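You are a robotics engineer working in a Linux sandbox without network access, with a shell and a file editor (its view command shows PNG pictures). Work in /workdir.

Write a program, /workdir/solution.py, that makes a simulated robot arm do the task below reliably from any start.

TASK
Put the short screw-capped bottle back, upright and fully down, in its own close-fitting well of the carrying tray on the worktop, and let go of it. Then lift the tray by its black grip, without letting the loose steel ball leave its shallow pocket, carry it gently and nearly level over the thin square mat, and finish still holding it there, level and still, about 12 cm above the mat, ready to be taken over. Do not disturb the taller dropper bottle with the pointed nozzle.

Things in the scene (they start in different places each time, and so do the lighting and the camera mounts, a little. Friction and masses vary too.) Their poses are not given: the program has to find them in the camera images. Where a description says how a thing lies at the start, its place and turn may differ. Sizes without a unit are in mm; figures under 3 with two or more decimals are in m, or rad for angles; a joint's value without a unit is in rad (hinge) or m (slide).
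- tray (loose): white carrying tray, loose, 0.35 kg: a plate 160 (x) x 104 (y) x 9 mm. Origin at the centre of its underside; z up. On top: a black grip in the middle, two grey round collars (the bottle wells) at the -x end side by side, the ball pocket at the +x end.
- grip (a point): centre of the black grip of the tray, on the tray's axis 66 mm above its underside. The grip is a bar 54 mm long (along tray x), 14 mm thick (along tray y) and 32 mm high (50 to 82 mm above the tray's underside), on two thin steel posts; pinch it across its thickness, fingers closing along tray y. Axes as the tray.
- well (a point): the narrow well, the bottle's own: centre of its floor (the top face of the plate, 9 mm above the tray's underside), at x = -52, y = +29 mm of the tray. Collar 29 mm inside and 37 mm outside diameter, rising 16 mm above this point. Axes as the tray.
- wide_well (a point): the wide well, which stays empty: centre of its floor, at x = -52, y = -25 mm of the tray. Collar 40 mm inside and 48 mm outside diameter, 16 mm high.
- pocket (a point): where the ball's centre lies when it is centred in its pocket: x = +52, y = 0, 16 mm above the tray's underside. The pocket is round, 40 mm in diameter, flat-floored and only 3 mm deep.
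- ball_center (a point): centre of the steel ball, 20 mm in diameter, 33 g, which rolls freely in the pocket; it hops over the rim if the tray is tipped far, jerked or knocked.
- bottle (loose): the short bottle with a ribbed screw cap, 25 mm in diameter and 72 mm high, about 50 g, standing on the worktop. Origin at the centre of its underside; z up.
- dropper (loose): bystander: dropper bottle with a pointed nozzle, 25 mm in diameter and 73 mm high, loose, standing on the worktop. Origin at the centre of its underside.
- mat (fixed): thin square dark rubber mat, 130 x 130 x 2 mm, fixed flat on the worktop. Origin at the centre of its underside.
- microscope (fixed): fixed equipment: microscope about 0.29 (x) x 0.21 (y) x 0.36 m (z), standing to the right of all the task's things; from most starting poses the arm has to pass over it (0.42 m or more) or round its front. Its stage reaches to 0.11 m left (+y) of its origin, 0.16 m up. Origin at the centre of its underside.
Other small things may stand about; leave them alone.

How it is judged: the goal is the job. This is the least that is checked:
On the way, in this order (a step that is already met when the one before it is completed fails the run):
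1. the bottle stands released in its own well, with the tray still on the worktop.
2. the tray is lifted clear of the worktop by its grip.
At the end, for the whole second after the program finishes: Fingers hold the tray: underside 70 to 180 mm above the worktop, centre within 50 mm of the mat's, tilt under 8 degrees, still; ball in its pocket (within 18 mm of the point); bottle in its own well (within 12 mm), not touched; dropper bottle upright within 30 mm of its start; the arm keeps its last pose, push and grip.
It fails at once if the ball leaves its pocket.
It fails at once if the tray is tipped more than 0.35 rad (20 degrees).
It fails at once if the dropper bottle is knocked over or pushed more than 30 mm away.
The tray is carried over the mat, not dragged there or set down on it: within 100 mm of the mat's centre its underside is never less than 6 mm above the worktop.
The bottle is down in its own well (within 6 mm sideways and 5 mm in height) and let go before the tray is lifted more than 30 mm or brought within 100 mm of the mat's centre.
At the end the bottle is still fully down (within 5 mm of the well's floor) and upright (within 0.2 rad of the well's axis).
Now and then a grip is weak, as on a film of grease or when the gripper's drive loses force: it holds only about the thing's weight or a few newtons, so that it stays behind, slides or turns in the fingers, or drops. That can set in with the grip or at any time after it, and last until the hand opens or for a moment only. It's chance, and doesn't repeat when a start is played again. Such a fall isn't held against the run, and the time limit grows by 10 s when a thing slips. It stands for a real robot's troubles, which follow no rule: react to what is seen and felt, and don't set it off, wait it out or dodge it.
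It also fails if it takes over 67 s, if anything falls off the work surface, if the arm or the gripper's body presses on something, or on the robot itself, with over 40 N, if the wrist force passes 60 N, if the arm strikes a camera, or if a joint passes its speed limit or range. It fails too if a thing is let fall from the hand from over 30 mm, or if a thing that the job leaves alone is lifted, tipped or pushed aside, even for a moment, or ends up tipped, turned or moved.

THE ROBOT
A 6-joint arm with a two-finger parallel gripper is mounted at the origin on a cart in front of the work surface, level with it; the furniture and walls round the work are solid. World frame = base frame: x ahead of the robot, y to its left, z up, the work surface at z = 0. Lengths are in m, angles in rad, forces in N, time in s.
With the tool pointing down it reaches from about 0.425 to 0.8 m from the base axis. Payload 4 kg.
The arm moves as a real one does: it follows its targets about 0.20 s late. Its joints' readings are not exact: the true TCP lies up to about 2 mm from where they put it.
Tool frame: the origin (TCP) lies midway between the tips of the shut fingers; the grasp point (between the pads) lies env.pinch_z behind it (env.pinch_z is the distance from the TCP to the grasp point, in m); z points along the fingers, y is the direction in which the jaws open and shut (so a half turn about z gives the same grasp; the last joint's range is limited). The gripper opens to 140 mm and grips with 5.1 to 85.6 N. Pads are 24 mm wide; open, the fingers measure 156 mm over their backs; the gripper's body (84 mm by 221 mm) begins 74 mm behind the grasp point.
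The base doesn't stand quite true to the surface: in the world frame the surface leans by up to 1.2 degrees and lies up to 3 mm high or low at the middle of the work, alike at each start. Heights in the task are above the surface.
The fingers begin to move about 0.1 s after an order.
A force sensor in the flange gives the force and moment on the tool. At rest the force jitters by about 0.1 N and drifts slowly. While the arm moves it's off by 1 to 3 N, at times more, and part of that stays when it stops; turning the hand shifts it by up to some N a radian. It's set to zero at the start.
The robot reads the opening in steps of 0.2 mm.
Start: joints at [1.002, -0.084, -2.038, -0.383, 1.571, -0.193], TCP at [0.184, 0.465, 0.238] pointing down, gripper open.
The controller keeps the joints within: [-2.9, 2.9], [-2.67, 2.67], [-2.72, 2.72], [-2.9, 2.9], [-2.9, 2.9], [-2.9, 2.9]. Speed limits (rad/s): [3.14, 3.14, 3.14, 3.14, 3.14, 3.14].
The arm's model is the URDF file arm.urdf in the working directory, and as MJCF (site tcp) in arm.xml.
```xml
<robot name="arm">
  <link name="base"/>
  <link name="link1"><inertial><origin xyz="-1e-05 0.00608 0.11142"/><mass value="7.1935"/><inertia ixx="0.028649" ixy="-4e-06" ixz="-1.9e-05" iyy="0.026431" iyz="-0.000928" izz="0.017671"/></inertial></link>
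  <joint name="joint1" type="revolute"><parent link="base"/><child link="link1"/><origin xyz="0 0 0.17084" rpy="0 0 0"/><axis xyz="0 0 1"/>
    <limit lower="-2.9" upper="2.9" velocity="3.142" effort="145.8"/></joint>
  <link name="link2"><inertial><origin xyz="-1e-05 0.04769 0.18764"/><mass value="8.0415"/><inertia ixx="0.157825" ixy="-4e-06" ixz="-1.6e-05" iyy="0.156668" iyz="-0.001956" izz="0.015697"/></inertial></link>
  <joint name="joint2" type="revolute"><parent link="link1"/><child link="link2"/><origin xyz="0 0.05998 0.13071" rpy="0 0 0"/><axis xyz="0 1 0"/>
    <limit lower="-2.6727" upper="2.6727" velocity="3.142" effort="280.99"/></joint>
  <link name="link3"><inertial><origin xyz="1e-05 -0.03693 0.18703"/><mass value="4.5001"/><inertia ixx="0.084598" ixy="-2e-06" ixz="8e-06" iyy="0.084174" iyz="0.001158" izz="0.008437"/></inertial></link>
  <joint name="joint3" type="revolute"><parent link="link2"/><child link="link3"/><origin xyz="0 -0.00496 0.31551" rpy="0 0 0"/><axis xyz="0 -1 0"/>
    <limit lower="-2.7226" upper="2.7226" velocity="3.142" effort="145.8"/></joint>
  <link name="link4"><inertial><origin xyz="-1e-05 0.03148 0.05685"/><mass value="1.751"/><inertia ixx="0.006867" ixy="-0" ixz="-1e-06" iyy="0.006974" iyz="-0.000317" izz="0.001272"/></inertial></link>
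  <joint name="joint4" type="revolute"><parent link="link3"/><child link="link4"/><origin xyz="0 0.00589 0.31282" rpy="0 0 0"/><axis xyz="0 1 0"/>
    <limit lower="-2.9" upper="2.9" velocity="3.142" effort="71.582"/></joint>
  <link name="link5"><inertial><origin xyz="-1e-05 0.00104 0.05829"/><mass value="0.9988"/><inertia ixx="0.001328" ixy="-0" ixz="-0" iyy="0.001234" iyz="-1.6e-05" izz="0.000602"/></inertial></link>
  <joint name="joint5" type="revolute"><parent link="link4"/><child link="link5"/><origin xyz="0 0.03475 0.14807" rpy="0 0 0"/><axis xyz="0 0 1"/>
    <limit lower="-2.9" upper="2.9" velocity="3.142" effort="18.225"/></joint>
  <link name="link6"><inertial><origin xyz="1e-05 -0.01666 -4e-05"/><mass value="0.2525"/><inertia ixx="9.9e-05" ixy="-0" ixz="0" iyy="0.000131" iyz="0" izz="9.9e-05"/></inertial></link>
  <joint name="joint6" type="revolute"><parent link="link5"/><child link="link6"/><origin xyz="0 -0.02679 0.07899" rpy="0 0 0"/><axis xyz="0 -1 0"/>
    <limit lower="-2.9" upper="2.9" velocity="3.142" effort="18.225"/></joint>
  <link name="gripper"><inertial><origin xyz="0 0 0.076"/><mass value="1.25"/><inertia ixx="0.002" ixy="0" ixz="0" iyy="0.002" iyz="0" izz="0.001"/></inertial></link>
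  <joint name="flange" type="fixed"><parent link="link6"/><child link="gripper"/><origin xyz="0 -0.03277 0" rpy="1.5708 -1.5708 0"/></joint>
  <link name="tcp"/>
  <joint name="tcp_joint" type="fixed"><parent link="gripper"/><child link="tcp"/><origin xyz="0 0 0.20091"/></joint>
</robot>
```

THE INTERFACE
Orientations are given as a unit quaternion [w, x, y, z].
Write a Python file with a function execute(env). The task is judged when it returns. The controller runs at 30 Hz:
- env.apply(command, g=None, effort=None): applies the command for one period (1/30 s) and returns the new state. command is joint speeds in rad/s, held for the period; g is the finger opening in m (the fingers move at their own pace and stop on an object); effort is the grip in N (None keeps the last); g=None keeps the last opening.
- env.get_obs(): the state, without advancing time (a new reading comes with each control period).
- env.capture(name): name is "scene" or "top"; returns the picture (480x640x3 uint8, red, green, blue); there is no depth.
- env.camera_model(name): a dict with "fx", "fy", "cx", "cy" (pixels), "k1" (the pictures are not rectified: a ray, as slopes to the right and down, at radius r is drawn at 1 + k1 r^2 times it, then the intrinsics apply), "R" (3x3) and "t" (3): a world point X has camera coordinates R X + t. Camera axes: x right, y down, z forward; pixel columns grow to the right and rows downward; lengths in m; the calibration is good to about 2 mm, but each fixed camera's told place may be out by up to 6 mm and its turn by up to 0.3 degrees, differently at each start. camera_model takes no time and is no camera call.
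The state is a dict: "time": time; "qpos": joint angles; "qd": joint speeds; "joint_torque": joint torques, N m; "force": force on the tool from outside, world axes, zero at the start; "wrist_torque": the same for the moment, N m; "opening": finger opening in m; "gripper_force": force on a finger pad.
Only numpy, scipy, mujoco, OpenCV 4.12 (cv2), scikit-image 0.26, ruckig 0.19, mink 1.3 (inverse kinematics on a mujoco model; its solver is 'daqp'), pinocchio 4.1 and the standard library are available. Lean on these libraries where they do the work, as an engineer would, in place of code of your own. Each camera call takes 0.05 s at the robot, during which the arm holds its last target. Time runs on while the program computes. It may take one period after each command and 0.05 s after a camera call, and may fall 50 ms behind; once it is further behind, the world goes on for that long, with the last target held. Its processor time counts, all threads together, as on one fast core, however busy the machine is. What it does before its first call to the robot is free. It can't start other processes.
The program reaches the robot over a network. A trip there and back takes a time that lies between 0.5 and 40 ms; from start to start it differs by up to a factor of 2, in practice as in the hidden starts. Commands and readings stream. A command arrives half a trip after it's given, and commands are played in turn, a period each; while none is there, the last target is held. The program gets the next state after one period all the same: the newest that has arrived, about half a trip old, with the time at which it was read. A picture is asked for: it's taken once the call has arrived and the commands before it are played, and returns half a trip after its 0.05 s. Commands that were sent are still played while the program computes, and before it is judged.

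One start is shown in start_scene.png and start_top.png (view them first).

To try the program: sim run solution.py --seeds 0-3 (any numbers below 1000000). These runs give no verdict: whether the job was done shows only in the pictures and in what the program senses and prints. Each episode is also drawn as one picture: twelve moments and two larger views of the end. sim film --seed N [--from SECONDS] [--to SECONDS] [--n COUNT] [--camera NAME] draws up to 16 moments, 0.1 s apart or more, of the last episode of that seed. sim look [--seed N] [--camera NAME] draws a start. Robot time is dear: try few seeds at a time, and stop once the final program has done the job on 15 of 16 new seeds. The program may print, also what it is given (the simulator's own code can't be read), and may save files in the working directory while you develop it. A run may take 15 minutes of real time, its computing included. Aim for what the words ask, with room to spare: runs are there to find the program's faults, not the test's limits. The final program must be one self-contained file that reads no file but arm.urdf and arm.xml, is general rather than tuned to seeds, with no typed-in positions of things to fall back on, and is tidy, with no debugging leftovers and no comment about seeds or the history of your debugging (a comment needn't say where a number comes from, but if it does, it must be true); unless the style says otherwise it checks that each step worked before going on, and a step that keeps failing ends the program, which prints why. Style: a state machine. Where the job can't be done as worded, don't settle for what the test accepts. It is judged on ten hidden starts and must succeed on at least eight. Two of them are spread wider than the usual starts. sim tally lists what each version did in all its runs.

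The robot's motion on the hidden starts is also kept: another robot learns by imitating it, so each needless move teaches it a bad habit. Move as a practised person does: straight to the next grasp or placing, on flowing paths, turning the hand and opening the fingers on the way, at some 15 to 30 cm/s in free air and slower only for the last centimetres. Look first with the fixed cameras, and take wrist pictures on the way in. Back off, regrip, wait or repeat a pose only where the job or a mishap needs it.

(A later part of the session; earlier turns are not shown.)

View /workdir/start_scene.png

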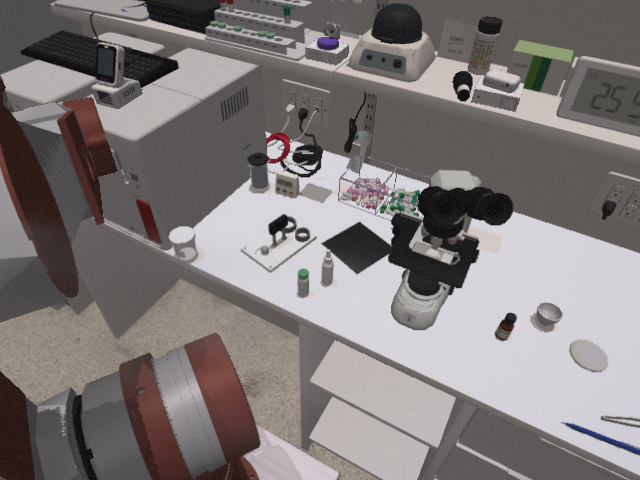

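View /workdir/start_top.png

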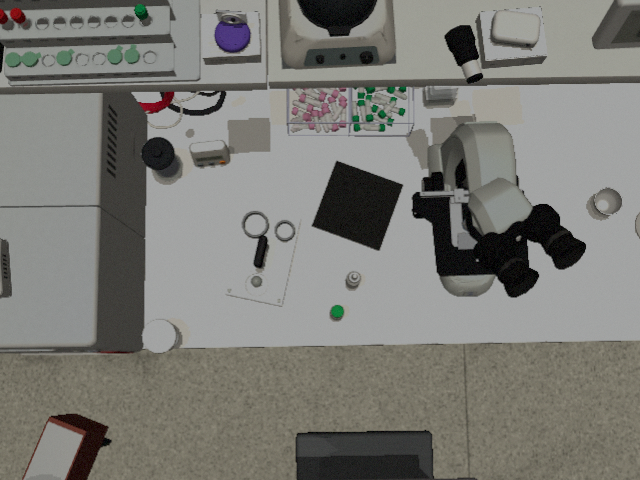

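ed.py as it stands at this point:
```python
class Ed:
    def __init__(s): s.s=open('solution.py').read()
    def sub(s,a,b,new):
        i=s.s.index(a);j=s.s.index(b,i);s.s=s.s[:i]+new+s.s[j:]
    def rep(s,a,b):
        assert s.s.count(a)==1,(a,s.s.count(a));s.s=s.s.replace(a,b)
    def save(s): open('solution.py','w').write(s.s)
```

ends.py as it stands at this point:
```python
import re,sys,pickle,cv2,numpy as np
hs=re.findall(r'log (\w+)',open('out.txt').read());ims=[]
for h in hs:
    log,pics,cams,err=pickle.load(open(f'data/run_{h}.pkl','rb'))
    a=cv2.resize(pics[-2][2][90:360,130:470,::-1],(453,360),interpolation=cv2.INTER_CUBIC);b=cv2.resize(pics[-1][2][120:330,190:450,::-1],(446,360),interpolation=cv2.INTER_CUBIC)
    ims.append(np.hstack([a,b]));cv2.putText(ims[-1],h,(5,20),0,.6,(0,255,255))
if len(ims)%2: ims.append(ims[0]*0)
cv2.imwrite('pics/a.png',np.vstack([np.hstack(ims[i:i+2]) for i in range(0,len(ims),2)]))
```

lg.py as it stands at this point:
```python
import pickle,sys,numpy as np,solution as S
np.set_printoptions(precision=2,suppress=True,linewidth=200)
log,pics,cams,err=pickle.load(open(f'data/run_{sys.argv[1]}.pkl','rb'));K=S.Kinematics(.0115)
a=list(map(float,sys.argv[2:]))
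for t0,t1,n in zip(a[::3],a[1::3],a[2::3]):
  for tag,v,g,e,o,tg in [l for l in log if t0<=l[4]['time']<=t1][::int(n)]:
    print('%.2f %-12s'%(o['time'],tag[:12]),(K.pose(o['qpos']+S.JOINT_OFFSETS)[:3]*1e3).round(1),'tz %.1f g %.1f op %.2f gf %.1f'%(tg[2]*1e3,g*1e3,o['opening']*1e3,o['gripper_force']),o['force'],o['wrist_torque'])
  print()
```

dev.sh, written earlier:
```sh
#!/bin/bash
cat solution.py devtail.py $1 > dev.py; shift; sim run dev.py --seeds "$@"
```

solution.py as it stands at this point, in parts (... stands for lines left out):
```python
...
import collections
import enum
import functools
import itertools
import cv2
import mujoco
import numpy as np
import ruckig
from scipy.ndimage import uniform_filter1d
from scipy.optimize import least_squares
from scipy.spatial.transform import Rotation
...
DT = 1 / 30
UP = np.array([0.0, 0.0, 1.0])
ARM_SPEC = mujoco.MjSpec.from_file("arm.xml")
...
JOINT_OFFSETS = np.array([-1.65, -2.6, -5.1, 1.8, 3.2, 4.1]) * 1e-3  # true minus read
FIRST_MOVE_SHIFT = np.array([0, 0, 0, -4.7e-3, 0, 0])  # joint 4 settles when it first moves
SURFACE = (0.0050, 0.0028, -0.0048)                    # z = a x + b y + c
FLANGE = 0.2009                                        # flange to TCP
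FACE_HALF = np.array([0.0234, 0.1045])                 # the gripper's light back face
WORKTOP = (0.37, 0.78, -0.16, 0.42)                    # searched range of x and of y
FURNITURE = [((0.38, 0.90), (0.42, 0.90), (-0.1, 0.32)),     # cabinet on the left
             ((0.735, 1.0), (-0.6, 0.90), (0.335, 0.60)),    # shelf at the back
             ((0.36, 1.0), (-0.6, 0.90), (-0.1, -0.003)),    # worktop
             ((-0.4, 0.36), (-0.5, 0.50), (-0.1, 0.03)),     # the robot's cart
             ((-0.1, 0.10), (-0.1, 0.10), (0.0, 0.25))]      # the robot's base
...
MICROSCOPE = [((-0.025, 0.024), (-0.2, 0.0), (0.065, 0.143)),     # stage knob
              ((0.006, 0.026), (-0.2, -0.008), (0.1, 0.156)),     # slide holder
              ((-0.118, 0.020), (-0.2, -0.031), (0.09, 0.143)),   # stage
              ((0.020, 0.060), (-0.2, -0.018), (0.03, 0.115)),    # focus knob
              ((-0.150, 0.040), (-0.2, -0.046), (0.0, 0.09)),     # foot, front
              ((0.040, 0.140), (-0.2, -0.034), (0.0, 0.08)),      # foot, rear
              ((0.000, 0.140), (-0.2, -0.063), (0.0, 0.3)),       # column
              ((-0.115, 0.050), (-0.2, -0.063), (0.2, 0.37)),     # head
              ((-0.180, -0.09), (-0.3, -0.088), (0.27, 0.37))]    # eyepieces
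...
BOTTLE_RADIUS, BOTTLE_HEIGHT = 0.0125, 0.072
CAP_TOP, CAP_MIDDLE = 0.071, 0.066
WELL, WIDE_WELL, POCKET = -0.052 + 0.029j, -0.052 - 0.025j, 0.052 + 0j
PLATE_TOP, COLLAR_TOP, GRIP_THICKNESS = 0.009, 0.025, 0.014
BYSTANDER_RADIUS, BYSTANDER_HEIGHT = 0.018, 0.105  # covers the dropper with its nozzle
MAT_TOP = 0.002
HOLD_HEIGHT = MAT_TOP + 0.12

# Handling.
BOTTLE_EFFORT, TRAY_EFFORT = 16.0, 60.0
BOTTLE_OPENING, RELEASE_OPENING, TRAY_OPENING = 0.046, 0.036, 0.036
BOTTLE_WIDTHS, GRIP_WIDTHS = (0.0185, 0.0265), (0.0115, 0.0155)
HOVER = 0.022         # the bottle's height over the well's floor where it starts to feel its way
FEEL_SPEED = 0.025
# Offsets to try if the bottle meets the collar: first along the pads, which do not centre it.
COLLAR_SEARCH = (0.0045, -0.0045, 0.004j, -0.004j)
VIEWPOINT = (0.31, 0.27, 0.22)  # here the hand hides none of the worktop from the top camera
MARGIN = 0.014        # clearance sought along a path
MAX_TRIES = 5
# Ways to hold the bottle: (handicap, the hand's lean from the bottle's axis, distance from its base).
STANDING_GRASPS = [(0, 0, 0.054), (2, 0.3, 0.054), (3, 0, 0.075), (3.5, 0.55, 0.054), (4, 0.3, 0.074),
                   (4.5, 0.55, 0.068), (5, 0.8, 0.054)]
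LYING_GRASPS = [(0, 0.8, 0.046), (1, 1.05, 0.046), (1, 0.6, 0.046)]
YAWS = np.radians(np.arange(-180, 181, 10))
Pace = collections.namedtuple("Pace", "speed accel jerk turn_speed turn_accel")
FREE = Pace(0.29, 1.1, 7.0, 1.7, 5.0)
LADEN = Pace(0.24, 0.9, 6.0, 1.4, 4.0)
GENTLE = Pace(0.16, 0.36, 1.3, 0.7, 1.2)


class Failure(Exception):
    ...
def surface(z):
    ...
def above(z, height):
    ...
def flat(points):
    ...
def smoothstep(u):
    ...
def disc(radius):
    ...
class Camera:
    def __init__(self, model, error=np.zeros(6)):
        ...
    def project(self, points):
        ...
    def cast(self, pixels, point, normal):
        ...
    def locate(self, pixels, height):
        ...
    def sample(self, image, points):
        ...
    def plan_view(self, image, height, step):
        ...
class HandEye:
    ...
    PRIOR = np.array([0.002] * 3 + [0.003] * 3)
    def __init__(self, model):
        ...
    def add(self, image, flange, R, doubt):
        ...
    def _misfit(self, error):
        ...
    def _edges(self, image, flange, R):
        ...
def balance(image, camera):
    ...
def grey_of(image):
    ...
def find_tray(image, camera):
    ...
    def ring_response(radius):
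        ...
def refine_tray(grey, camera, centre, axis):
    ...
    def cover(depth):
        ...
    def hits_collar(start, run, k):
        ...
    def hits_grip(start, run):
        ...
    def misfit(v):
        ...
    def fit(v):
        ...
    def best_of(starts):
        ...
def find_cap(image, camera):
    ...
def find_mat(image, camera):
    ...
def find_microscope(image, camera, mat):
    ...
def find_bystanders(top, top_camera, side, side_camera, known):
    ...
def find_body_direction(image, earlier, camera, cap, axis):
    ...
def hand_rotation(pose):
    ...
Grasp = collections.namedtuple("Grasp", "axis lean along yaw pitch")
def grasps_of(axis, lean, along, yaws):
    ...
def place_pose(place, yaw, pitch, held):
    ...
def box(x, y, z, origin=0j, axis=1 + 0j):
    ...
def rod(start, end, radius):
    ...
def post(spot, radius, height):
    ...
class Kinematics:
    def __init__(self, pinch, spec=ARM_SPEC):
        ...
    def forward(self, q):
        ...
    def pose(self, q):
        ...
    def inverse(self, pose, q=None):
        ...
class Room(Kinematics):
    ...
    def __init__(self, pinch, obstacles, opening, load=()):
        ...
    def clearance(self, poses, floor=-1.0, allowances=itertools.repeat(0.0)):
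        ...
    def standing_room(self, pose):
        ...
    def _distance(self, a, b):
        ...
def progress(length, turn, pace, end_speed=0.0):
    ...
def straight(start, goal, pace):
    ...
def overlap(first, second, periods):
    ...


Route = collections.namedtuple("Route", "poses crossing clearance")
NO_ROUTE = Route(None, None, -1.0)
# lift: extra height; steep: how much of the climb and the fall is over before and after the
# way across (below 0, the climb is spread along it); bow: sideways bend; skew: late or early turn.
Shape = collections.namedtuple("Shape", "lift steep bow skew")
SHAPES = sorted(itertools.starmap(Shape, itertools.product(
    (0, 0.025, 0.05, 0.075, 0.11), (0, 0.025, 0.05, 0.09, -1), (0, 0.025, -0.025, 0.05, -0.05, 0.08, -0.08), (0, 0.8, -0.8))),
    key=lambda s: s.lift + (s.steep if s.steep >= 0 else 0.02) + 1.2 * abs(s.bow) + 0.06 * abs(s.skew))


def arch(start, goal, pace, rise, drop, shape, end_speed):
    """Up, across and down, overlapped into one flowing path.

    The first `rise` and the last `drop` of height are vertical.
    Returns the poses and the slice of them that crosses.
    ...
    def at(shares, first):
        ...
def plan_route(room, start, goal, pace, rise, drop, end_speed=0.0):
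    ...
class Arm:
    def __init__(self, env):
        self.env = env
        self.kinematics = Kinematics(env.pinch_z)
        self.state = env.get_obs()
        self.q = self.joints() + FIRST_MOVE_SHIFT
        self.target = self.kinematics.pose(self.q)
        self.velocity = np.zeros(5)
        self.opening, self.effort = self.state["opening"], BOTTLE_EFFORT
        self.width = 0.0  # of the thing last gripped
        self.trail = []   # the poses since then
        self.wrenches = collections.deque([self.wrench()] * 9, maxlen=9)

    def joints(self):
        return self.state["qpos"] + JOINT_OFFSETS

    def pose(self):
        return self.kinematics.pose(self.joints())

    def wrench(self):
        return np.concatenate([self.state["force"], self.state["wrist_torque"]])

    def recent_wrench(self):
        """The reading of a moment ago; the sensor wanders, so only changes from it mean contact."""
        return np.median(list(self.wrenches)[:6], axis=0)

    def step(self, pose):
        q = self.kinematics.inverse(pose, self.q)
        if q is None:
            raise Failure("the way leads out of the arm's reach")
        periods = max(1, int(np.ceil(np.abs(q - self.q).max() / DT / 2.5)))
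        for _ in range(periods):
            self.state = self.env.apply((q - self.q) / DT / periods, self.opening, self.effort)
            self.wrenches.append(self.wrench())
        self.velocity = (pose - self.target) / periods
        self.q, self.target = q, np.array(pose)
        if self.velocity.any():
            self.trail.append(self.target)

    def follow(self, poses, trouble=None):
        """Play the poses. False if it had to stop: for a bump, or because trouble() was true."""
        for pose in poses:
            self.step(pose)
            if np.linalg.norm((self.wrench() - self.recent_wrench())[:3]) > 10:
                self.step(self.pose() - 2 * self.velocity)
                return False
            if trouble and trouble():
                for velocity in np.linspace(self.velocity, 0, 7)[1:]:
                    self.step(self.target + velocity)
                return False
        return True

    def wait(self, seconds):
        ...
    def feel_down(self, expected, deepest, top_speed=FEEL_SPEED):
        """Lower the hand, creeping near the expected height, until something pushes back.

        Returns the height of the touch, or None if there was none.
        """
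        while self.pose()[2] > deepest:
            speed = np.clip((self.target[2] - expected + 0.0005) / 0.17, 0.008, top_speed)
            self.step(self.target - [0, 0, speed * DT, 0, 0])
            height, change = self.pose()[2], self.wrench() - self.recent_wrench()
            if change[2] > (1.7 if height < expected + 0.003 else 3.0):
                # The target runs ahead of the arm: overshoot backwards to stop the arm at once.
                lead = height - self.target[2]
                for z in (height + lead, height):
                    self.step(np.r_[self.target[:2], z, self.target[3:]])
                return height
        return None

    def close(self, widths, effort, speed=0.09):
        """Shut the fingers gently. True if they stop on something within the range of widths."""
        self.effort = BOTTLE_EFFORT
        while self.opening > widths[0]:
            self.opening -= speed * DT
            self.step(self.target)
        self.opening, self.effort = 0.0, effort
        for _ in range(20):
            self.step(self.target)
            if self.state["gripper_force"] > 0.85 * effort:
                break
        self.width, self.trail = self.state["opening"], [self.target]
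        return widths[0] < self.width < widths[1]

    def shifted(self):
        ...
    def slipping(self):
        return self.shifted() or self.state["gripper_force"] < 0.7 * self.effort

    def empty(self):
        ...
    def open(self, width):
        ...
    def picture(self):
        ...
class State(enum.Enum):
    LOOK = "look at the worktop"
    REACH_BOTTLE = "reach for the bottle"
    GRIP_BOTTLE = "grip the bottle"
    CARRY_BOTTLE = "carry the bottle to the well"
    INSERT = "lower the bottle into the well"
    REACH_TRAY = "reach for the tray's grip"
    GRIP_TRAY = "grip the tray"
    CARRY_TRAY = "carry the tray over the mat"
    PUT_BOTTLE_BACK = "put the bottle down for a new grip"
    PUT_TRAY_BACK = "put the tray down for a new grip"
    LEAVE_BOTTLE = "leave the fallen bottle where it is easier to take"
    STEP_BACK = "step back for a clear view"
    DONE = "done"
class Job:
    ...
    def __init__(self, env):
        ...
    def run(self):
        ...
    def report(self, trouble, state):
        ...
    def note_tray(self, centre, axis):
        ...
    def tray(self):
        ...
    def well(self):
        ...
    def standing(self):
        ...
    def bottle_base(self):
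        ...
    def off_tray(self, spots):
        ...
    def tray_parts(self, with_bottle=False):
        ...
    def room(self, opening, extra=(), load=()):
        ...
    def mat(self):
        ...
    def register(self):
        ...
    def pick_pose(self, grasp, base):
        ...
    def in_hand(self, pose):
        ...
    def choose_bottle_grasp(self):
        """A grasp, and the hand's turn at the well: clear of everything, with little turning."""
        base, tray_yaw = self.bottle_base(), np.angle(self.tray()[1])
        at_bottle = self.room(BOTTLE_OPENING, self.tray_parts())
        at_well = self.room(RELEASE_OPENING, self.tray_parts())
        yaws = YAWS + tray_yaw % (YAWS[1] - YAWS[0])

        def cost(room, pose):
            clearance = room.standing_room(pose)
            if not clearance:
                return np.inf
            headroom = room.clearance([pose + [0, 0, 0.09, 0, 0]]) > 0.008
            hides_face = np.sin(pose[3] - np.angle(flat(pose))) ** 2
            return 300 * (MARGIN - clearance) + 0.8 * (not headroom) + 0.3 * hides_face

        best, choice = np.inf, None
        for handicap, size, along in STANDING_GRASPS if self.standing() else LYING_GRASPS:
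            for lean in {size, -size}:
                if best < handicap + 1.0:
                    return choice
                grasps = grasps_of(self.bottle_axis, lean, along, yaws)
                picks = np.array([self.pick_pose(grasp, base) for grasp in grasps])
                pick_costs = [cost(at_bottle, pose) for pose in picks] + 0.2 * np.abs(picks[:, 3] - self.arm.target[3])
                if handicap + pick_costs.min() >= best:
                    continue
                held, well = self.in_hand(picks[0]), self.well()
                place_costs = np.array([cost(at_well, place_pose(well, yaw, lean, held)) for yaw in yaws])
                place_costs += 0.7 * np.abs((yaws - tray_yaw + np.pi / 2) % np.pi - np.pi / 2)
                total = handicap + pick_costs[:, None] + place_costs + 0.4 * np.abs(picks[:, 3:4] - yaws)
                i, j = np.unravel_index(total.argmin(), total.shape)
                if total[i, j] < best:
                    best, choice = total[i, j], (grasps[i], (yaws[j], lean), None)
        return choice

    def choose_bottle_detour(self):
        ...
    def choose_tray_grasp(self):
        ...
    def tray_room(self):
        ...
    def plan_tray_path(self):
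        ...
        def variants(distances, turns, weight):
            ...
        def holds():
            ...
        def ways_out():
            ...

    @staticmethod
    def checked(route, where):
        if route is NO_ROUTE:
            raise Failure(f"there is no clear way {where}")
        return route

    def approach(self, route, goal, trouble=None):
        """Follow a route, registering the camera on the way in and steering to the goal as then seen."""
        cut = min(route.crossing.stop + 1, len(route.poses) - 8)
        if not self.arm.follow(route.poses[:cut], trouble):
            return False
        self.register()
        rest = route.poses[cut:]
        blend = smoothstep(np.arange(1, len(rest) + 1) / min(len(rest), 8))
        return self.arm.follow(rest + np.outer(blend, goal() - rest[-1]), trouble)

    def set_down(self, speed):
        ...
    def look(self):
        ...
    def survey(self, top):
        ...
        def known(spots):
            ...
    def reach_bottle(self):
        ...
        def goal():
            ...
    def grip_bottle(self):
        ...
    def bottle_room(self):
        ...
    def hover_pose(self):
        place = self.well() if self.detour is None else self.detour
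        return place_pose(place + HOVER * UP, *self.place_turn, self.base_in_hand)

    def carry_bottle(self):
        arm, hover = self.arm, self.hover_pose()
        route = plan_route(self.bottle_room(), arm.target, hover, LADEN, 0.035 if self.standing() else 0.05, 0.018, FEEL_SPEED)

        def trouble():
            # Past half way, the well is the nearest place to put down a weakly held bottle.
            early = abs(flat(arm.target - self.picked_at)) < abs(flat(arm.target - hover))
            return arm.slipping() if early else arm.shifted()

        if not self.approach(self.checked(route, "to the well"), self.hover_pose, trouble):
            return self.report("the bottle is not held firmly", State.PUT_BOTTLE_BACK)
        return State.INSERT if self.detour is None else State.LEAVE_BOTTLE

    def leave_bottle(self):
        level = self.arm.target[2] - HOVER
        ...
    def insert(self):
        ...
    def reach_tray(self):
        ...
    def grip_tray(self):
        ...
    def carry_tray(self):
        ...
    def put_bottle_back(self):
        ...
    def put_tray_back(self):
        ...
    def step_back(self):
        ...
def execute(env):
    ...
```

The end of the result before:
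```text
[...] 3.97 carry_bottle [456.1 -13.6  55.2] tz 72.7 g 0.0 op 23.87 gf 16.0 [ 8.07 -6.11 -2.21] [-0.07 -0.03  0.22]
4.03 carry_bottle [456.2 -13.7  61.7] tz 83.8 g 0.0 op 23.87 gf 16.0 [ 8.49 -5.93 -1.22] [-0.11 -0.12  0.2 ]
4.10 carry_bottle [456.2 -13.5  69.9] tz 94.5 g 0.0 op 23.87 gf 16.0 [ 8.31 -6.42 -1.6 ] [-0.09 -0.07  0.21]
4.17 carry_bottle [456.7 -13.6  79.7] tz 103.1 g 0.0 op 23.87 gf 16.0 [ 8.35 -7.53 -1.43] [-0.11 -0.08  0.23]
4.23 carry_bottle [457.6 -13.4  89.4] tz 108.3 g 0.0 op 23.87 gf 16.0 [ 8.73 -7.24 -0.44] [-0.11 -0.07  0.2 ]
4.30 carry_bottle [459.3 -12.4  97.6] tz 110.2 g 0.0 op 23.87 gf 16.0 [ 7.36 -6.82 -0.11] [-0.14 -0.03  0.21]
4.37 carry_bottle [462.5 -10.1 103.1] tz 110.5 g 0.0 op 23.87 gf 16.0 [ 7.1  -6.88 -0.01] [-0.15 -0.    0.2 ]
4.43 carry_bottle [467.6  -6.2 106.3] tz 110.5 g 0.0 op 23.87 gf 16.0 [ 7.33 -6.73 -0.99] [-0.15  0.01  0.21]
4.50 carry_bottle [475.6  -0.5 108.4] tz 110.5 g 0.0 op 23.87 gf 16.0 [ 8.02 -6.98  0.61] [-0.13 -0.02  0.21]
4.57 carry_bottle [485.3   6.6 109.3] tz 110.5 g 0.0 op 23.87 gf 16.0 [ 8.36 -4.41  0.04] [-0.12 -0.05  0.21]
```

```bash
cd /workdir && cat > wt4.py <<'E'
import glob,pickle,numpy as np,solution as S,itertools
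np.set_printoptions(precision=2,suppress=True,linewidth=220)
for f in sorted(glob.glob('data/run_*.pkl')):
    log,pics,cams,err=pickle.load(open(f,'rb'));s=f[9:15]
    for tag,g in itertools.groupby(range(len(log)),lambda i:log[i][0]):
        g=list(g)
        if tag in('carry_bottle','carry_tray','insert'):
            gf=np.array([log[i][4]['gripper_force'] for i in g if log[i][2]==0])
            s+=' | %s prev %.1f first %.1f min %.2f max %.2f'%(tag[:1]+tag[-2:],log[g[0]-1][4]['gripper_force'],gf[0],gf.min(),gf.max())
    print(s)
E
OMP_NUM_THREADS=1 python wt4.py
```

```text
088820 | cle prev 16.0 first 16.0 min 16.00 max 16.00 | irt prev 16.0 first 16.0 min 16.00 max 16.00 | cay prev 60.0 first 60.0 min 59.97 max 59.98
151496 | cle prev 16.0 first 16.0 min 2.44 max 16.02 | cle prev 16.0 first 16.0 min 16.00 max 16.00 | irt prev 16.0 first 16.0 min 16.00 max 16.00 | cay prev 60.0 first 60.0 min 24.26 max 60.00 | cay prev 60.0 first 60.0 min 59.97 max 59.98
171e2f | cle prev 16.0 first 16.0 min 15.99 max 16.00 | irt prev 16.0 first 16.0 min 15.99 max 16.00 | cay prev 60.0 first 59.9 min 59.95 max 59.95
259c72 | cle prev 16.0 first 16.0 min 16.00 max 16.00 | irt prev 16.0 first 16.0 min 16.00 max 16.00 | cay prev 60.0 first 60.0 min 60.00 max 60.02
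289298 | cle prev 15.9 first 15.9 min 15.92 max 15.97 | irt prev 15.9 first 15.9 min 15.92 max 15.98 | cay prev 60.0 first 60.0 min 59.99 max 60.01
31db24 | cle prev 16.0 first 16.0 min 0.00 max 15.99 | cle prev 16.0 first 16.0 min 15.97 max 15.97 | cle prev 15.5 first 15.5 min 15.44 max 15.50 | irt prev 15.5 first 15.5 min 15.33 max 15.57 | cay prev 60.0 first 60.0 min 59.99 max 60.01 | cay prev 60.0 first 60.0 min 60.00 max 60.01
32b2ec | cle prev 16.0 first 16.0 min 15.99 max 16.00 | irt prev 16.0 first 16.0 min 15.99 max 16.03 | cle prev 16.0 first 16.0 min 16.00 max 16.00 | irt prev 16.0 first 16.0 min 16.00 max 16.00 | cay prev 60.0 first 60.0 min 59.97 max 59.97
380dcd | cle prev 16.0 first 16.0 min 15.99 max 16.00 | irt prev 16.0 first 16.0 min 15.99 max 16.01 | cay prev 60.0 first 60.0 min 59.95 max 59.95
4e480c | cle prev 16.0 first 16.0 min 0.00 max 16.01 | cle prev 16.0 first 16.0 min 15.99 max 16.00 | cle prev 16.0 first 16.0 min 15.99 max 16.00 | irt prev 16.0 first 16.0 min 15.99 max 16.00 | cay prev 60.0 first 60.0 min 59.97 max 59.98
571a7e | cle prev 16.0 first 16.0 min 15.99 max 16.01 | irt prev 16.0 first 16.0 min 15.99 max 16.01 | cay prev 60.0 first 60.0 min 60.00 max 60.00
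6789ca | cle prev 16.0 first 16.0 min 15.99 max 16.01 | irt prev 16.0 first 16.0 min 15.99 max 16.00 | cay prev 60.0 first 59.9 min 59.94 max 59.96
90279f | cle prev 16.0 first 16.0 min 15.97 max 15.98 | irt prev 16.0 first 16.0 min 15.97 max 15.98 | cay prev 60.0 first 60.0 min 59.99 max 59.99
91696d | cle prev 16.0 first 16.0 min 0.00 max 16.01 | cle prev 16.0 first 16.0 min 15.99 max 16.00 | irt prev 16.0 first 16.0 min 16.00 max 16.00 | cay prev 59.9 first 59.9 min 59.94 max 59.96
95a227 | cle prev 16.0 first 16.0 min 0.00 max 16.01 | cle prev 16.0 first 16.0 min 15.99 max 16.00 | cle prev 16.0 first 15.9 min 15.93 max 15.96 | irt prev 15.9 first 15.9 min 15.92 max 15.94 | cay prev 59.9 first 59.9 min 55.77 max 60.00
b0154d | cle prev 16.0 first 16.0 min 15.99 max 16.00 | irt prev 16.0 first 16.0 min 15.99 max 16.00 | cay prev 59.9 first 59.9 min 59.93 max 59.94
ff8346 | cle prev 16.0 first 16.0 min 15.99 max 15.99 | irt prev 16.0 first 16.0 min 15.99 max 16.02 | cle prev 16.0 first 16.0 min 16.00 max 16.00 | irt prev 16.0 first 16.0 min 16.00 max 16.00 | cay prev 60.0 first 60.0 min 60.00 max 60.01
```

```bash
cd /workdir && cat > e1.py <<'E'
from ed import Ed
e=Ed()
e.rep('''FEEL_SPEED = 0.025
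''','''FEEL_SPEED = 0.025
EMPTY_BUMP, LADEN_BUMP = 10.0, 17.0  # a sudden change of the wrist force by this much is a bump
''')
e.rep('''        self.width = 0.0  # of the thing last gripped
        self.trail = []   # the poses since then
''','''        self.width = 0.0       # of the thing last gripped
        self.firm_force = 0.0  # with less pad force than this, that grip has weakened
        self.trail = []        # the poses since that grip
''')
e.rep('''        for pose in poses:
            self.step(pose)
            if np.linalg.norm((self.wrench() - self.recent_wrench())[:3]) > 10:
                self.step(self.pose() - 2 * self.velocity)
                return False
            if trouble and trouble():
''','''        bump = EMPTY_BUMP if self.opening else LADEN_BUMP
        for pose in poses:
            self.step(pose)
            if np.linalg.norm(self.force_change()) > bump:
                self.step(self.pose() - 2 * self.velocity)
                return False
            if slipping and slipping():
                self.effort = MAX_EFFORT
''')
e.rep('''    def follow(self, poses, trouble=None):
        """Play the poses. False if it had to stop: for a bump, or because trouble() was true."""
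''','''    def follow(self, poses, slipping=None):
        """Play the poses. False if it had to stop: for a bump, or, squeezing harder, for a slip."""
''')
e.rep("self.effort = MAX_EFFORT\n","self.effort = min(2 * self.effort, MAX_EFFORT)\n")
e.rep("BOTTLE_EFFORT, TRAY_EFFORT = 16.0, 60.0","BOTTLE_EFFORT, TRAY_EFFORT, MAX_EFFORT = 16.0, 60.0, 85.0")
e.rep("self.wrenches = collections.deque([self.wrench()] * 9, maxlen=9)",'self.forces = collections.deque([self.state["force"]] * 9, maxlen=9)')
e.sub("    def wrench(self):","    def step(self, pose):",'''    def force_change(self):
        """The wrist force less that of a moment ago; the sensor wanders, so only changes mean contact."""
        return self.state["force"] - np.median(list(self.forces)[:6], axis=0)

''')
e.rep("self.wrenches.append(self.wrench())",'self.forces.append(self.state["force"])')
e.rep('''            height, change = self.pose()[2], self.wrench() - self.recent_wrench()
            if change[2] >''','''            height = self.pose()[2]
            if self.force_change()[2] >''')
e.rep('''        self.width, self.trail = self.state["opening"], [self.target]
''','''        self.width, self.trail = self.state["opening"], [self.target]
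        self.firm_force = np.clip(0.97 * self.state["gripper_force"], 0.85 * effort, 0.97 * effort)
''')
e.rep('self.state["gripper_force"] < 0.7 * self.effort','self.state["gripper_force"] < self.firm_force')
e.rep("def approach(self, route, goal, trouble=None):","def approach(self, route, goal, slipping=None):")
e.rep("route.poses[:cut], trouble)","route.poses[:cut], slipping)")
e.rep("goal() - rest[-1]), trouble)","goal() - rest[-1]), slipping)")
e.rep("        def trouble():\n","        def slipping():\n")
e.rep("self.hover_pose, trouble)","self.hover_pose, slipping)")
e.rep('''        route = plan_route(self.bottle_room(), arm.target, hover, LADEN, 0.035 if self.standing() else 0.05, 0.018, FEEL_SPEED)
''','''        rise = 0.035 if self.standing() else 0.05
        route = plan_route(self.bottle_room(), arm.target, hover, LADEN, rise, 0.018, FEEL_SPEED)
''')
e.rep('''SHAPES = sorted(itertools.starmap(Shape, itertools.product(
    (0, 0.025, 0.05, 0.075, 0.11), (0, 0.025, 0.05, 0.09, -1), (0, 0.025, -0.025, 0.05, -0.05, 0.08, -0.08), (0, 0.8, -0.8))),
    key=lambda s: s.lift + (s.steep if s.steep >= 0 else 0.02) + 1.2 * abs(s.bow) + 0.06 * abs(s.skew))
''','''SHAPES = sorted((Shape(lift, steep, bow, skew)
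                 for lift in (0, 0.025, 0.05, 0.075, 0.11) for steep in (0, 0.025, 0.05, 0.09, -1)
                 for bow in (0, 0.025, -0.025, 0.05, -0.05, 0.08, -0.08) for skew in (0, 0.8, -0.8)),
                key=lambda s: s.lift + (s.steep if s.steep >= 0 else 0.02) + 1.2 * abs(s.bow) + 0.06 * abs(s.skew))
''')
e.rep("for lean in {size, -size}:","for lean in (size, -size) if size else (0,):")
e.rep('''# Ways to hold the bottle''','''# Ways to hold the bottle''')
e.rep('''LYING_GRASPS = [(0, 0.8, 0.046), (1, 1.05, 0.046), (1, 0.6, 0.046)]
''','''LYING_GRASPS = [(0, 0.8, 0.046), (1, 1.05, 0.046), (1, 0.6, 0.046)]
''')
e.save()
E
python e1.py
cat > su_tray.py <<'E'
def setup(job,spy):
    import os
    k=int(open('mode.txt').read()) if False else None
    h=int(hashlib.md5(spy.env.camera_model('top')['t'].tobytes()).hexdigest(),16)
    mode=MODE(h);print('mode',mode);st={};real=spy.apply
    def apply(v,g=None,e=None):
        now=job.arm.state['time']
        if spy.tag=='carry_tray': st.setdefault('t',now)
        t=now-st.get('t',1e9);fake=False
        if g and t>0: st['over']=1
        if 'over' not in st and t>0:
            if mode==0 and t>1.5: e=e*.3
            if mode==1 and t<.85: g=.0175;fake=True
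        o=real(v,g,e)
        if fake: o=dict(o,opening=job.arm.width,gripper_force=60.)
        return o
    spy.apply=apply
E
(cat su_tray.py; echo "MODE=lambda h:0") > su_a.py; (cat su_tray.py; echo "MODE=lambda h:1") > su_b.py
./dev.sh su_a.py 7,11 | tee out.txt; ./dev.sh su_b.py 14,16 | tee -a out.txt; python ends.py
```

```text
seed 7: ran (20.28 s, 0.2 s of it while the program computed)
  peaks (forces smoothed over 0.04 s; joint_speed as a share of its limit): {'wrist_N': 5.08, 'joint_speed': 0.47}
  printed:
    mode 0
    10.9 s: the tray is not held firmly; will put the tray down for a new grip
    DONE
    look@0.0 reach_bottle@0.1 grip_bottle@2.9 carry_bottle@3.3 insert@4.9 reach_tray@6.3 grip_tray@8.3 carry_tray@9.2 put_tray_back@10.9 grip_tray@14.9 carry_tray@15.3
    log db1e2b cam [ 0.25  4.41 -3.88  3.84  0.01 -0.1 ] 4
seed 11: ran (24.01 s, 0.22 s of it while the program computed)
  peaks (forces smoothed over 0.04 s; joint_speed as a share of its limit): {'wrist_N': 5.44, 'joint_speed': 0.4}
  printed:
    mode 0
    11.1 s: the tray is not held firmly; will put the tray down for a new grip
    16.3 s: the tray is not held firmly; will put the tray down for a new grip
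    DONE
    look@0.0 reach_bottle@0.1 grip_bottle@3.1 carry_bottle@3.5 insert@5.8 reach_tray@7.4 grip_tray@8.9 carry_tray@9.3 put_tray_back@11.1 grip_tray@15.0 carry_tray@15.4 put_tray_back@16.3 grip_tray@19.1 carry_tray@19.5
    log a3c523 cam [ 1.32 -1.51 -0.41  5.04 -0.63  0.49] 4
seed 7 drawn, picture: /workdir/pics/film_61_7.png
seed 11 drawn, picture: /workdir/pics/film_61_11.png
2 run
seed 14: ran (17.69 s, 0.22 s of it while the program computed)
  peaks (forces smoothed over 0.04 s; joint_speed as a share of its limit): {'wrist_N': 6.35, 'joint_speed': 0.34}
  printed:
    mode 1
    3.6 s: the bottle is not held firmly; will put the bottle down for a new grip
    11.1 s: the tray is not held firmly; will put the tray down for a new grip
    DONE
    look@0.0 reach_bottle@0.1 grip_bottle@2.9 carry_bottle@3.4 put_bottle_back@3.6 grip_bottle@4.0 carry_bottle@4.4 insert@6.3 reach_tray@7.8 grip_tray@9.6 carry_tray@9.9 put_tray_back@11.1 reach_tray@11.2 grip_tray@12.3 carry_tray@12.8
    log 967b03 cam [ 0.06  0.13 -3.52  1.68 -6.06 -1.98] 5
seed 16: ran (16.4 s, 0.17 s of it while the program computed)
  peaks (forces smoothed over 0.04 s; joint_speed as a share of its limit): {'wrist_N': 5.48, 'joint_speed': 0.27}
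  printed:
    mode 1
    10.0 s: the tray is not held firmly; will put the tray down for a new grip
    DONE
    look@0.0 reach_bottle@0.1 grip_bottle@3.1 carry_bottle@3.6 insert@5.4 reach_tray@6.9 grip_tray@8.5 carry_tray@8.9 put_tray_back@10.0 reach_tray@10.1 grip_tray@11.2 carry_tray@11.7
    log 56c17f cam [ 2.35 -0.07 -0.35  2.99  1.19 -2.13] 4
seed 14 drawn, picture: /workdir/pics/film_63_14.png
seed 16 drawn, picture: /workdir/pics/film_63_16.png
2 run
```

View /workdir/pics/a.png

```bash
cd /workdir && python lg.py a3c523 11.0 15.1 4 15.3 19.2 3 | cut -c1-110; python lg.py 967b03 3.3 4.1 1 | cut -c1-110
```

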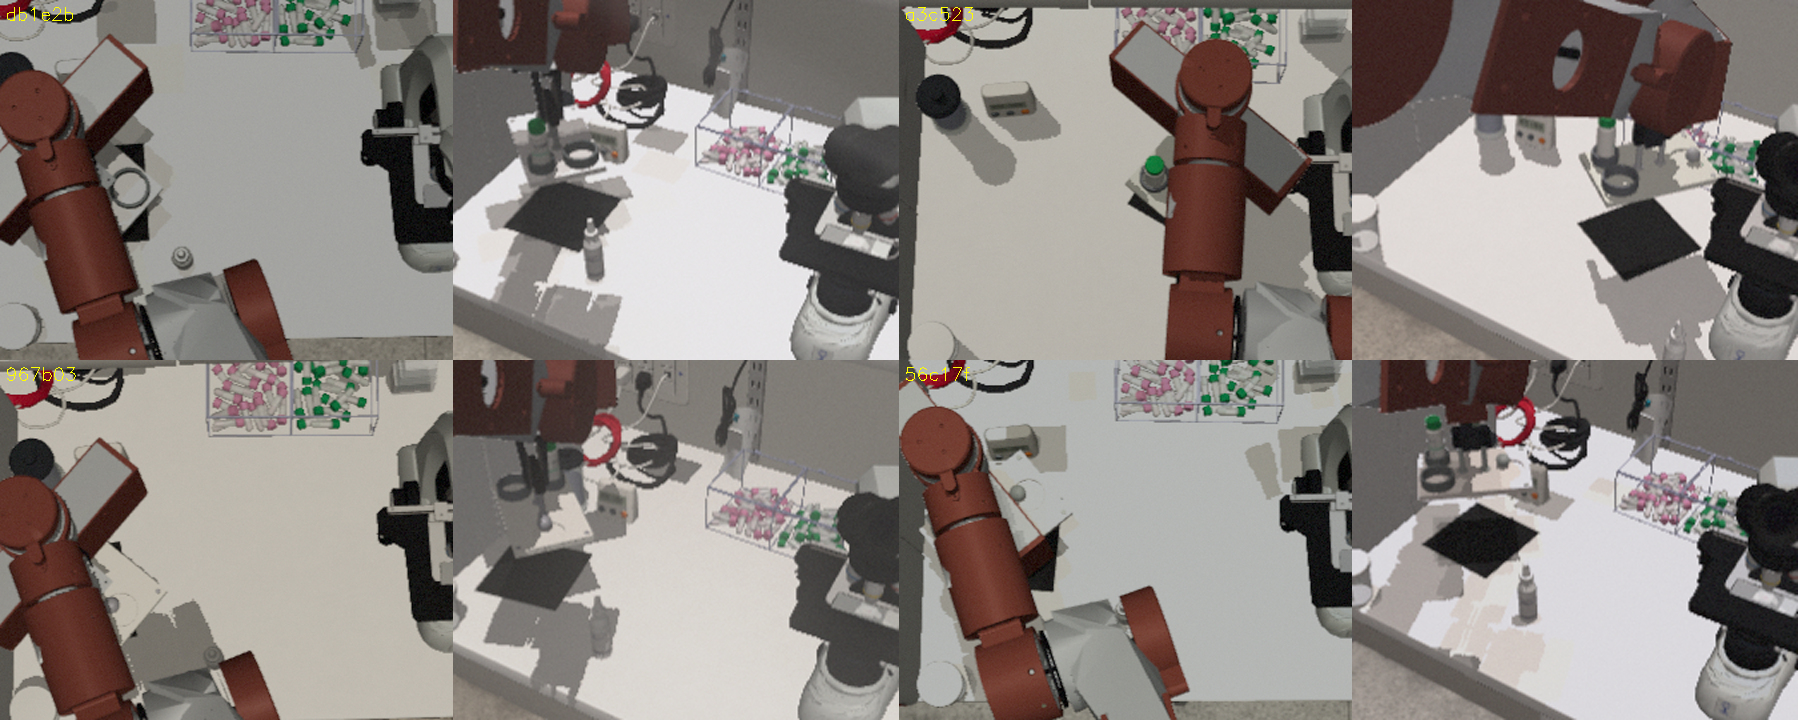

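```text
11.01 carry_tray   [601.1 136.8 181.2] tz 182.5 g 0.0 op 13.88 gf 25.5 [ 2.17  0.89 -4.57] [-0.13 -0.   -0.02]
11.14 put_tray_bac [604.6 122.2 181.9] tz 182.5 g 0.0 op 13.88 gf 25.5 [ 2.54  0.2  -4.71] [-0.21 -0.02 -0.02]
11.28 put_tray_bac [605.8 117.8 182.3] tz 182.5 g 0.0 op 13.88 gf 25.5 [ 3.16  0.31 -3.95] [-0.1   0.01 -0.02]
11.41 put_tray_bac [605.6 118.6 182.2] tz 182.5 g 0.0 op 13.88 gf 25.5 [ 2.59  0.17 -4.29] [-0.15 -0.   -0.02]
11.54 put_tray_bac [604.  126.9 182.9] tz 182.1 g 0.0 op 13.88 gf 25.5 [ 2.61  0.07 -4.51] [-0.16 -0.03 -0.02]
11.68 put_tray_bac [599.8 142.8 182.1] tz 179.9 g 0.0 op 13.88 gf 25.5 [ 3.25  0.28 -4.87] [-0.09  0.03 -0.02]
11.81 put_tray_bac [595.8 162.2 181.2] tz 173.5 g 0.0 op 13.88 gf 25.5 [ 3.8   0.64 -2.47] [-0.03  0.01 -0.02]
11.94 put_tray_bac [590.7 181.9 174.1] tz 161.4 g 0.0 op 13.88 gf 25.5 [ 2.71  1.24 -3.49] [-0.03  0.04 -0.01]
12.07 put_tray_bac [586.  200.4 162.3] tz 144.3 g 0.0 op 13.88 gf 25.5 [ 3.61  1.41 -2.84] [ 0.    0.03 -0.02]
12.21 put_tray_bac [582.1 215.9 145.9] tz 124.2 g 0.0 op 13.88 gf 25.5 [ 2.76  1.65 -3.98] [ 0.02  0.03 -0.02]
12.34 put_tray_bac [579.2 226.8 126.6] tz 104.3 g 0.0 op 13.88 gf 25.5 [ 2.06  1.31 -4.02] [ 0.04  0.03 -0.02]
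12.47 put_tray_bac [577.1 232.6 107.3] tz 92.0 g 0.0 op 13.88 gf 25.5 [ 2.16  1.38 -4.5 ] [ 0.01  0.03 -0.02]
12.61 put_tray_bac [576.1 234.8  94.4] tz 88.3 g 0.0 op 13.88 gf 25.5 [ 2.57  0.81 -5.03] [-0.02  0.05 -0.02]
12.74 put_tray_bac [577.  235.6  90.2] tz 86.3 g 0.0 op 13.88 gf 25.5 [ 2.99  1.17 -4.14] [-0.01  0.01 -0.02]
12.88 put_tray_bac [577.3 235.6  87.7] tz 84.3 g 0.0 op 13.88 gf 25.5 [ 2.62  1.5  -3.82] [-0.05  0.03 -0.02]
13.01 put_tray_bac [577.  235.6  85.2] tz 82.3 g 0.0 op 13.88 gf 25.5 [ 2.47  1.32 -3.7 ] [-0.04  0.03 -0.02]
13.14 put_tray_bac [576.9 235.7  83. ] tz 80.3 g 0.0 op 13.88 gf 25.5 [ 2.35  1.27 -3.64] [-0.05  0.02 -0.03]
13.28 put_tray_bac [576.8 235.7  80.8] tz 78.3 g 0.0 op 13.88 gf 25.5 [ 2.29  1.   -3.51] [-0.05  0.02 -0.02]
13.41 put_tray_bac [576.8 235.7  78.7] tz 76.3 g 0.0 op 13.88 gf 25.5 [ 2.84  1.12 -4.14] [-0.05  0.04 -0.02]
13.54 put_tray_bac [576.8 235.7  76.7] tz 74.3 g 0.0 op 13.88 gf 25.5 [ 2.6   1.28 -3.64] [-0.04  0.03 -0.03]
13.68 put_tray_bac [576.8 235.7  74.7] tz 72.3 g 0.0 op 13.88 gf 25.5 [ 2.63  1.06 -4.18] [-0.05  0.02 -0.02]
13.81 put_tray_bac [576.8 235.7  72.7] tz 70.3 g 0.0 op 13.88 gf 25.5 [ 2.07  1.23 -3.95] [-0.05  0.02 -0.02]
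13.94 put_tray_bac [576.7 235.7  70.6] tz 68.3 g 0.0 op 13.88 gf 25.5 [ 2.84  1.24 -3.92] [-0.04  0.02 -0.01]
14.07 put_tray_bac [576.8 235.7  68.6] tz 66.3 g 0.0 op 13.88 gf 25.5 [ 2.74  0.98 -3.5 ] [-0.04  0.02 -0.02]
14.21 put_tray_bac [576.8 235.7  66.6] tz 64.3 g 0.0 op 13.88 gf 25.5 [ 2.4   1.25 -3.68] [-0.04  0.03 -0.03]
14.34 put_tray_bac [576.8 235.7  64.7] tz 62.3 g 0.0 op 13.88 gf 25.5 [ 2.39  1.61 -3.98] [-0.05  0.02 -0.02]
14.47 put_tray_bac [576.7 235.7  62.7] tz 61.0 g 0.0 op 13.88 gf 25.5 [ 2.55  1.18 -3.71] [-0.04  0.03 -0.03]
14.61 put_tray_bac [577.1 235.8  61.8] tz 60.0 g 0.0 op 13.88 gf 25.5 [ 2.84  1.66 -2.95] [-0.02 -0.   -0.02]
14.74 put_tray_bac [577.2 235.8  61.7] tz 61.7 g 36.0 op 13.69 gf 85.0 [ 2.73  1.14 -1.63] [ 0.01 -0.04 -0.03]
14.88 put_tray_bac [577.5 235.9  62.3] tz 61.7 g 36.0 op 31.82 gf 0.0 [2.54 1.53 0.8 ] [-0.01  0.03 -0.03]
15.01 put_tray_bac [577.3 235.8  62.1] tz 60.9 g 36.0 op 35.70 gf 0.0 [2.45 1.09 0.74] [-0.02  0.03 -0.03]

15.31 grip_tray    [576.9 235.7  61.3] tz 60.7 g 12.0 op 24.05 gf 0.0 [2.76 1.34 0.54] [-0.01  0.04 -0.02]
15.41 grip_tray    [576.8 235.7  61.1] tz 60.7 g 0.0 op 15.17 gf 0.0 [2.65 1.28 0.6 ] [-0.01  0.04 -0.02]
15.51 carry_tray   [576.8 235.8  61.1] tz 60.7 g 0.0 op 13.69 gf 60.0 [1.4  0.64 1.48] [ 0.05  0.17 -0.02]
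15.61 carry_tray   [576.8 235.8  61.1] tz 61.0 g 0.0 op 13.69 gf 60.0 [1.26 0.8  2.16] [ 0.03  0.25 -0.02]
15.71 carry_tray   [576.8 235.8  61.1] tz 62.4 g 0.0 op 13.69 gf 60.0 [1.3  0.83 1.91] [ 0.05  0.22 -0.02]
15.81 carry_tray   [576.4 235.6  61.2] tz 66.4 g 0.0 op 13.69 gf 60.0 [ 3.28  1.21 -1.25] [ 0.14 -0.25 -0.02]
15.91 carry_tray   [574.7 235.   62.3] tz 73.8 g 0.0 op 13.69 gf 60.0 [ 2.05  0.98 -5.48] [-0.04  0.08 -0.02]
16.01 carry_tray   [574.8 235.   68.7] tz 84.6 g 0.0 op 13.69 gf 60.0 [ 3.19  0.82 -4.77] [-0.06  0.01 -0.02]
16.11 carry_tray   [575.6 235.2  78.8] tz 98.3 g 0.0 op 13.88 gf 32.2 [ 2.64  1.44 -4.18] [-0.03  0.06 -0.03]
16.21 carry_tray   [576.1 235.4  91.4] tz 110.8 g 0.0 op 13.69 gf 85.0 [ 2.56  1.14 -4.04] [ 0.02  0.07 -0.02]
16.31 carry_tray   [577.1 235.3 104.3] tz 115.8 g 0.0 op 13.69 gf 85.0 [ 3.04  0.65 -2.64] [-0.04  0.01 -0.03]
16.41 put_tray_bac [577.8 234.7 112.3] tz 115.8 g 0.0 op 13.69 gf 85.0 [ 2.78  1.87 -2.93] [-0.05 -0.02 -0.02]
16.51 put_tray_bac [577.  234.1 113.9] tz 114.0 g 0.0 op 13.69 gf 85.0 [ 2.23  0.54 -3.74] [-0.06  0.04 -0.02]
16.61 put_tray_bac [576.7 233.9 113.3] tz 108.2 g 0.0 op 13.69 gf 85.0 [ 1.97  0.57 -4.16] [-0.09  0.12 -0.02]
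16.71 put_tray_bac [578.1 234.3 111.2] tz 99.3 g 0.0 op 13.69 gf 85.0 [ 2.07  1.69 -1.84] [-0.   -0.03 -0.02]
16.81 put_tray_bac [577.5 234.1 103.3] tz 92.0 g 0.0 op 13.69 gf 85.0 [ 1.92  0.98 -4.32] [-0.07  0.   -0.03]
16.91 put_tray_bac [576.2 234.5  94.9] tz 88.8 g 0.0 op 13.69 gf 85.0 [ 2.85  1.44 -4.38] [-0.04  0.05 -0.02]
17.01 put_tray_bac [576.3 234.9  90.6] tz 87.3 g 0.0 op 13.69 gf 85.0 [ 2.77  0.94 -4.48] [-0.04  0.03 -0.02]
17.11 put_tray_bac [576.9 235.4  88.9] tz 85.8 g 0.0 op 13.69 gf 85.0 [ 2.49  1.13 -4.08] [-0.04  0.01 -0.02]
17.21 put_tray_bac [577.  235.6  87.2] tz 84.3 g 0.0 op 13.69 gf 85.0 [ 2.63  0.55 -4.02] [-0.03  0.03 -0.01]
17.31 put_tray_bac [576.9 235.7  85.5] tz 82.8 g 0.0 op 13.69 gf 85.0 [ 2.26  0.88 -4.12] [-0.04  0.02 -0.02]
17.41 put_tray_bac [576.9 235.7  83.9] tz 81.3 g 0.0 op 13.69 gf 85.0 [ 2.71  1.02 -3.49] [-0.04  0.02 -0.02]
17.51 put_tray_bac [576.8 235.7  82.3] tz 79.8 g 0.0 op 13.69 gf 85.0 [ 2.92  0.99 -4.28] [-0.04  0.02 -0.02]
17.61 put_tray_bac [576.8 235.7  80.7] tz 78.3 g 0.0 op 13.69 gf 85.0 [ 3.59  1.09 -3.84] [-0.04  0.02 -0.02]
17.71 put_tray_bac [576.8 235.7  79.2] tz 76.8 g 0.0 op 13.69 gf 85.0 [ 2.92  0.91 -4.15] [-0.05  0.02 -0.02]
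17.81 put_tray_bac [576.8 235.7  77.7] tz 75.3 g 0.0 op 13.69 gf 85.0 [ 3.3   1.06 -3.64] [-0.03  0.02 -0.02]
17.91 put_tray_bac [576.8 235.7  76.2] tz 73.8 g 0.0 op 13.69 gf 85.0 [ 2.49  1.22 -3.41] [-0.05  0.02 -0.02]
18.01 put_tray_bac [576.7 235.7  74.6] tz 72.3 g 0.0 op 13.69 gf 85.0 [ 2.79  0.42 -4.02] [-0.05  0.02 -0.02]
18.11 put_tray_bac [576.8 235.7  73.2] tz 70.8 g 0.0 op 13.69 gf 85.0 [ 2.2   0.74 -3.95] [-0.04  0.02 -0.02]
18.21 put_tray_bac [576.8 235.7  71.7] tz 69.3 g 0.0 op 13.69 gf 85.0 [ 2.55  0.68 -4.33] [-0.04  0.03 -0.02]
18.31 put_tray_bac [576.8 235.7  70.2] tz 67.8 g 0.0 op 13.69 gf 85.0 [ 2.5   0.81 -4.22] [-0.03  0.03 -0.02]
18.41 put_tray_bac [576.8 235.7  68.7] tz 66.3 g 0.0 op 13.69 gf 85.0 [ 2.75  0.97 -3.81] [-0.04  0.02 -0.03]
18.51 put_tray_bac [577.4 236.   68. ] tz 64.8 g 0.0 op 13.69 gf 85.0 [1.55 0.45 0.49] [0.08 0.36 0.06]
18.61 put_tray_bac [577.8 236.1  67.8] tz 68.0 g 36.0 op 13.69 gf 85.0 [1.62 0.54 2.99] [0.26 0.61 0.08]
18.71 put_tray_bac [577.4 236.   68.1] tz 68.0 g 36.0 op 16.28 gf 0.0 [2.8  1.06 0.18] [-0.05  0.03 -0.02]
18.81 put_tray_bac [577.  235.8  67.9] tz 68.0 g 36.0 op 31.82 gf 0.0 [2.36 1.41 0.37] [-0.02  0.05 -0.02]
18.91 put_tray_bac [577.  235.8  68. ] tz 67.3 g 36.0 op 35.52 gf 0.0 [2.86 1.62 0.46] [-0.01  0.03 -0.02]
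19.01 put_tray_bac [576.9 235.8  67.9] tz 63.7 g 36.0 op 35.89 gf 0.0 [2.03 1.55 0.82] [-0.02  0.06 -0.02]
19.11 put_tray_bac [577.2 235.8  66.1] tz 61.0 g 36.0 op 36.08 gf 0.0 [1.98 0.99 1.06] [-0.01  0.02 -0.02]

3.30 grip_bottle  [504.5 123.7  53.3] tz 52.1 g 0.0 op 23.87 gf 16.0 [-0.3   0.93  0.83] [-0.07  0.05 -0.  ]
3.38 carry_bottle [504.5 123.8  53.3] tz 52.1 g 0.0 op 23.87 gf 16.0 [-1.    0.77  2.77] [-0.17  0.18 -0.  ]
3.42 carry_bottle [504.6 123.8  53.3] tz 52.1 g 0.0 op 23.87 gf 16.0 [-1.2   0.33  3.19] [-0.2   0.22 -0.  ]
3.45 carry_bottle [504.5 124.   53.2] tz 52.1 g 0.0 op 24.05 gf 8.9 [-0.22  1.09  1.21] [-0.05 -0.02 -0.  ]
3.48 carry_bottle [504.1 124.   52.8] tz 52.3 g 0.0 op 24.23 gf 3.0 [0.11 0.54 0.25] [-0.05 -0.02 -0.  ]
3.52 carry_bottle [503.8 124.1  52.5] tz 52.5 g 0.0 op 24.23 gf 2.1 [ 0.16  0.54 -0.41] [-0.06 -0.   -0.  ]
3.55 carry_bottle [503.7 124.1  52.4] tz 52.7 g 0.0 op 24.23 gf 1.9 [-0.37  0.52 -0.27] [-0.06 -0.01  0.01]
3.58 carry_bottle [503.7 124.2  52.5] tz 52.8 g 0.0 op 24.23 gf 1.8 [-0.2   0.66 -0.14] [-0.05 -0.01  0.01]
3.62 carry_bottle [503.7 124.2  52.5] tz 52.9 g 0.0 op 24.23 gf 1.8 [-0.32  0.9   0.36] [-0.04 -0.02 -0.  ]
3.65 carry_bottle [503.7 124.2  52.4] tz 52.9 g 0.0 op 24.23 gf 1.8 [-0.37  0.82  0.01] [-0.06 -0.02  0.01]
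3.68 put_bottle_b [503.6 124.2  52.3] tz 52.9 g 0.0 op 24.23 gf 1.8 [-0.03  0.64 -0.3 ] [-0.06 -0.03  0.01]
3.72 put_bottle_b [503.4 124.2  52.2] tz 52.7 g 36.0 op 24.23 gf 1.8 [-0.56  0.38 -0.64] [-0.06 -0.02  0.01]
3.75 put_bottle_b [503.3 124.2  52.2] tz 52.7 g 36.0 op 24.23 gf 1.8 [-0.23  0.35 -0.47] [-0.05 -0.02  0.01]
3.78 put_bottle_b [503.3 124.3  52.2] tz 52.7 g 36.0 op 24.23 gf 1.8 [-0.41  0.69 -0.52] [-0.04 -0.01  0.01]
3.82 put_bottle_b [503.4 124.3  52.3] tz 52.7 g 36.0 op 26.82 gf 0.0 [-0.41  0.53 -0.19] [-0.03 -0.01  0.01]
3.85 put_bottle_b [503.4 124.3  52.4] tz 52.7 g 36.0 op 31.08 gf 0.0 [-0.26  0.7  -0.38] [-0.04 -0.01  0.  ]
3.88 put_bottle_b [503.4 124.3  52.4] tz 52.7 g 36.0 op 33.67 gf 0.0 [-0.28  0.74 -0.19] [-0.03 -0.01  0.01]
3.92 put_bottle_b [503.4 124.3  52.4] tz 52.7 g 36.0 op 34.78 gf 0.0 [-0.48  0.69 -0.16] [-0.03 -0.01  0.01]
3.95 put_bottle_b [503.5 124.3  52.5] tz 52.6 g 36.0 op 35.34 gf 0.0 [-0.47  0.8  -0.33] [-0.02 -0.01  0.01]
3.98 put_bottle_b [503.4 124.3  52.5] tz 52.5 g 36.0 op 35.70 gf 0.0 [-0.6   0.87 -0.16] [-0.03 -0.    0.  ]
4.02 put_bottle_b [503.5 124.3  52.5] tz 52.2 g 36.0 op 35.89 gf 0.0 [-0.53  0.73  0.02] [-0.03 -0.01  0.01]
4.05 put_bottle_b [503.5 124.3  52.5] tz 52.1 g 36.0 op 35.89 gf 0.0 [-0.26  0.69 -0.2 ] [-0.02 -0.02  0.01]
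4.08 grip_bottle  [503.4 124.3  52.5] tz 52.1 g 33.0 op 35.89 gf 0.0 [-0.49  0.63 -0.33] [-0.02  0.    0.  ]
```

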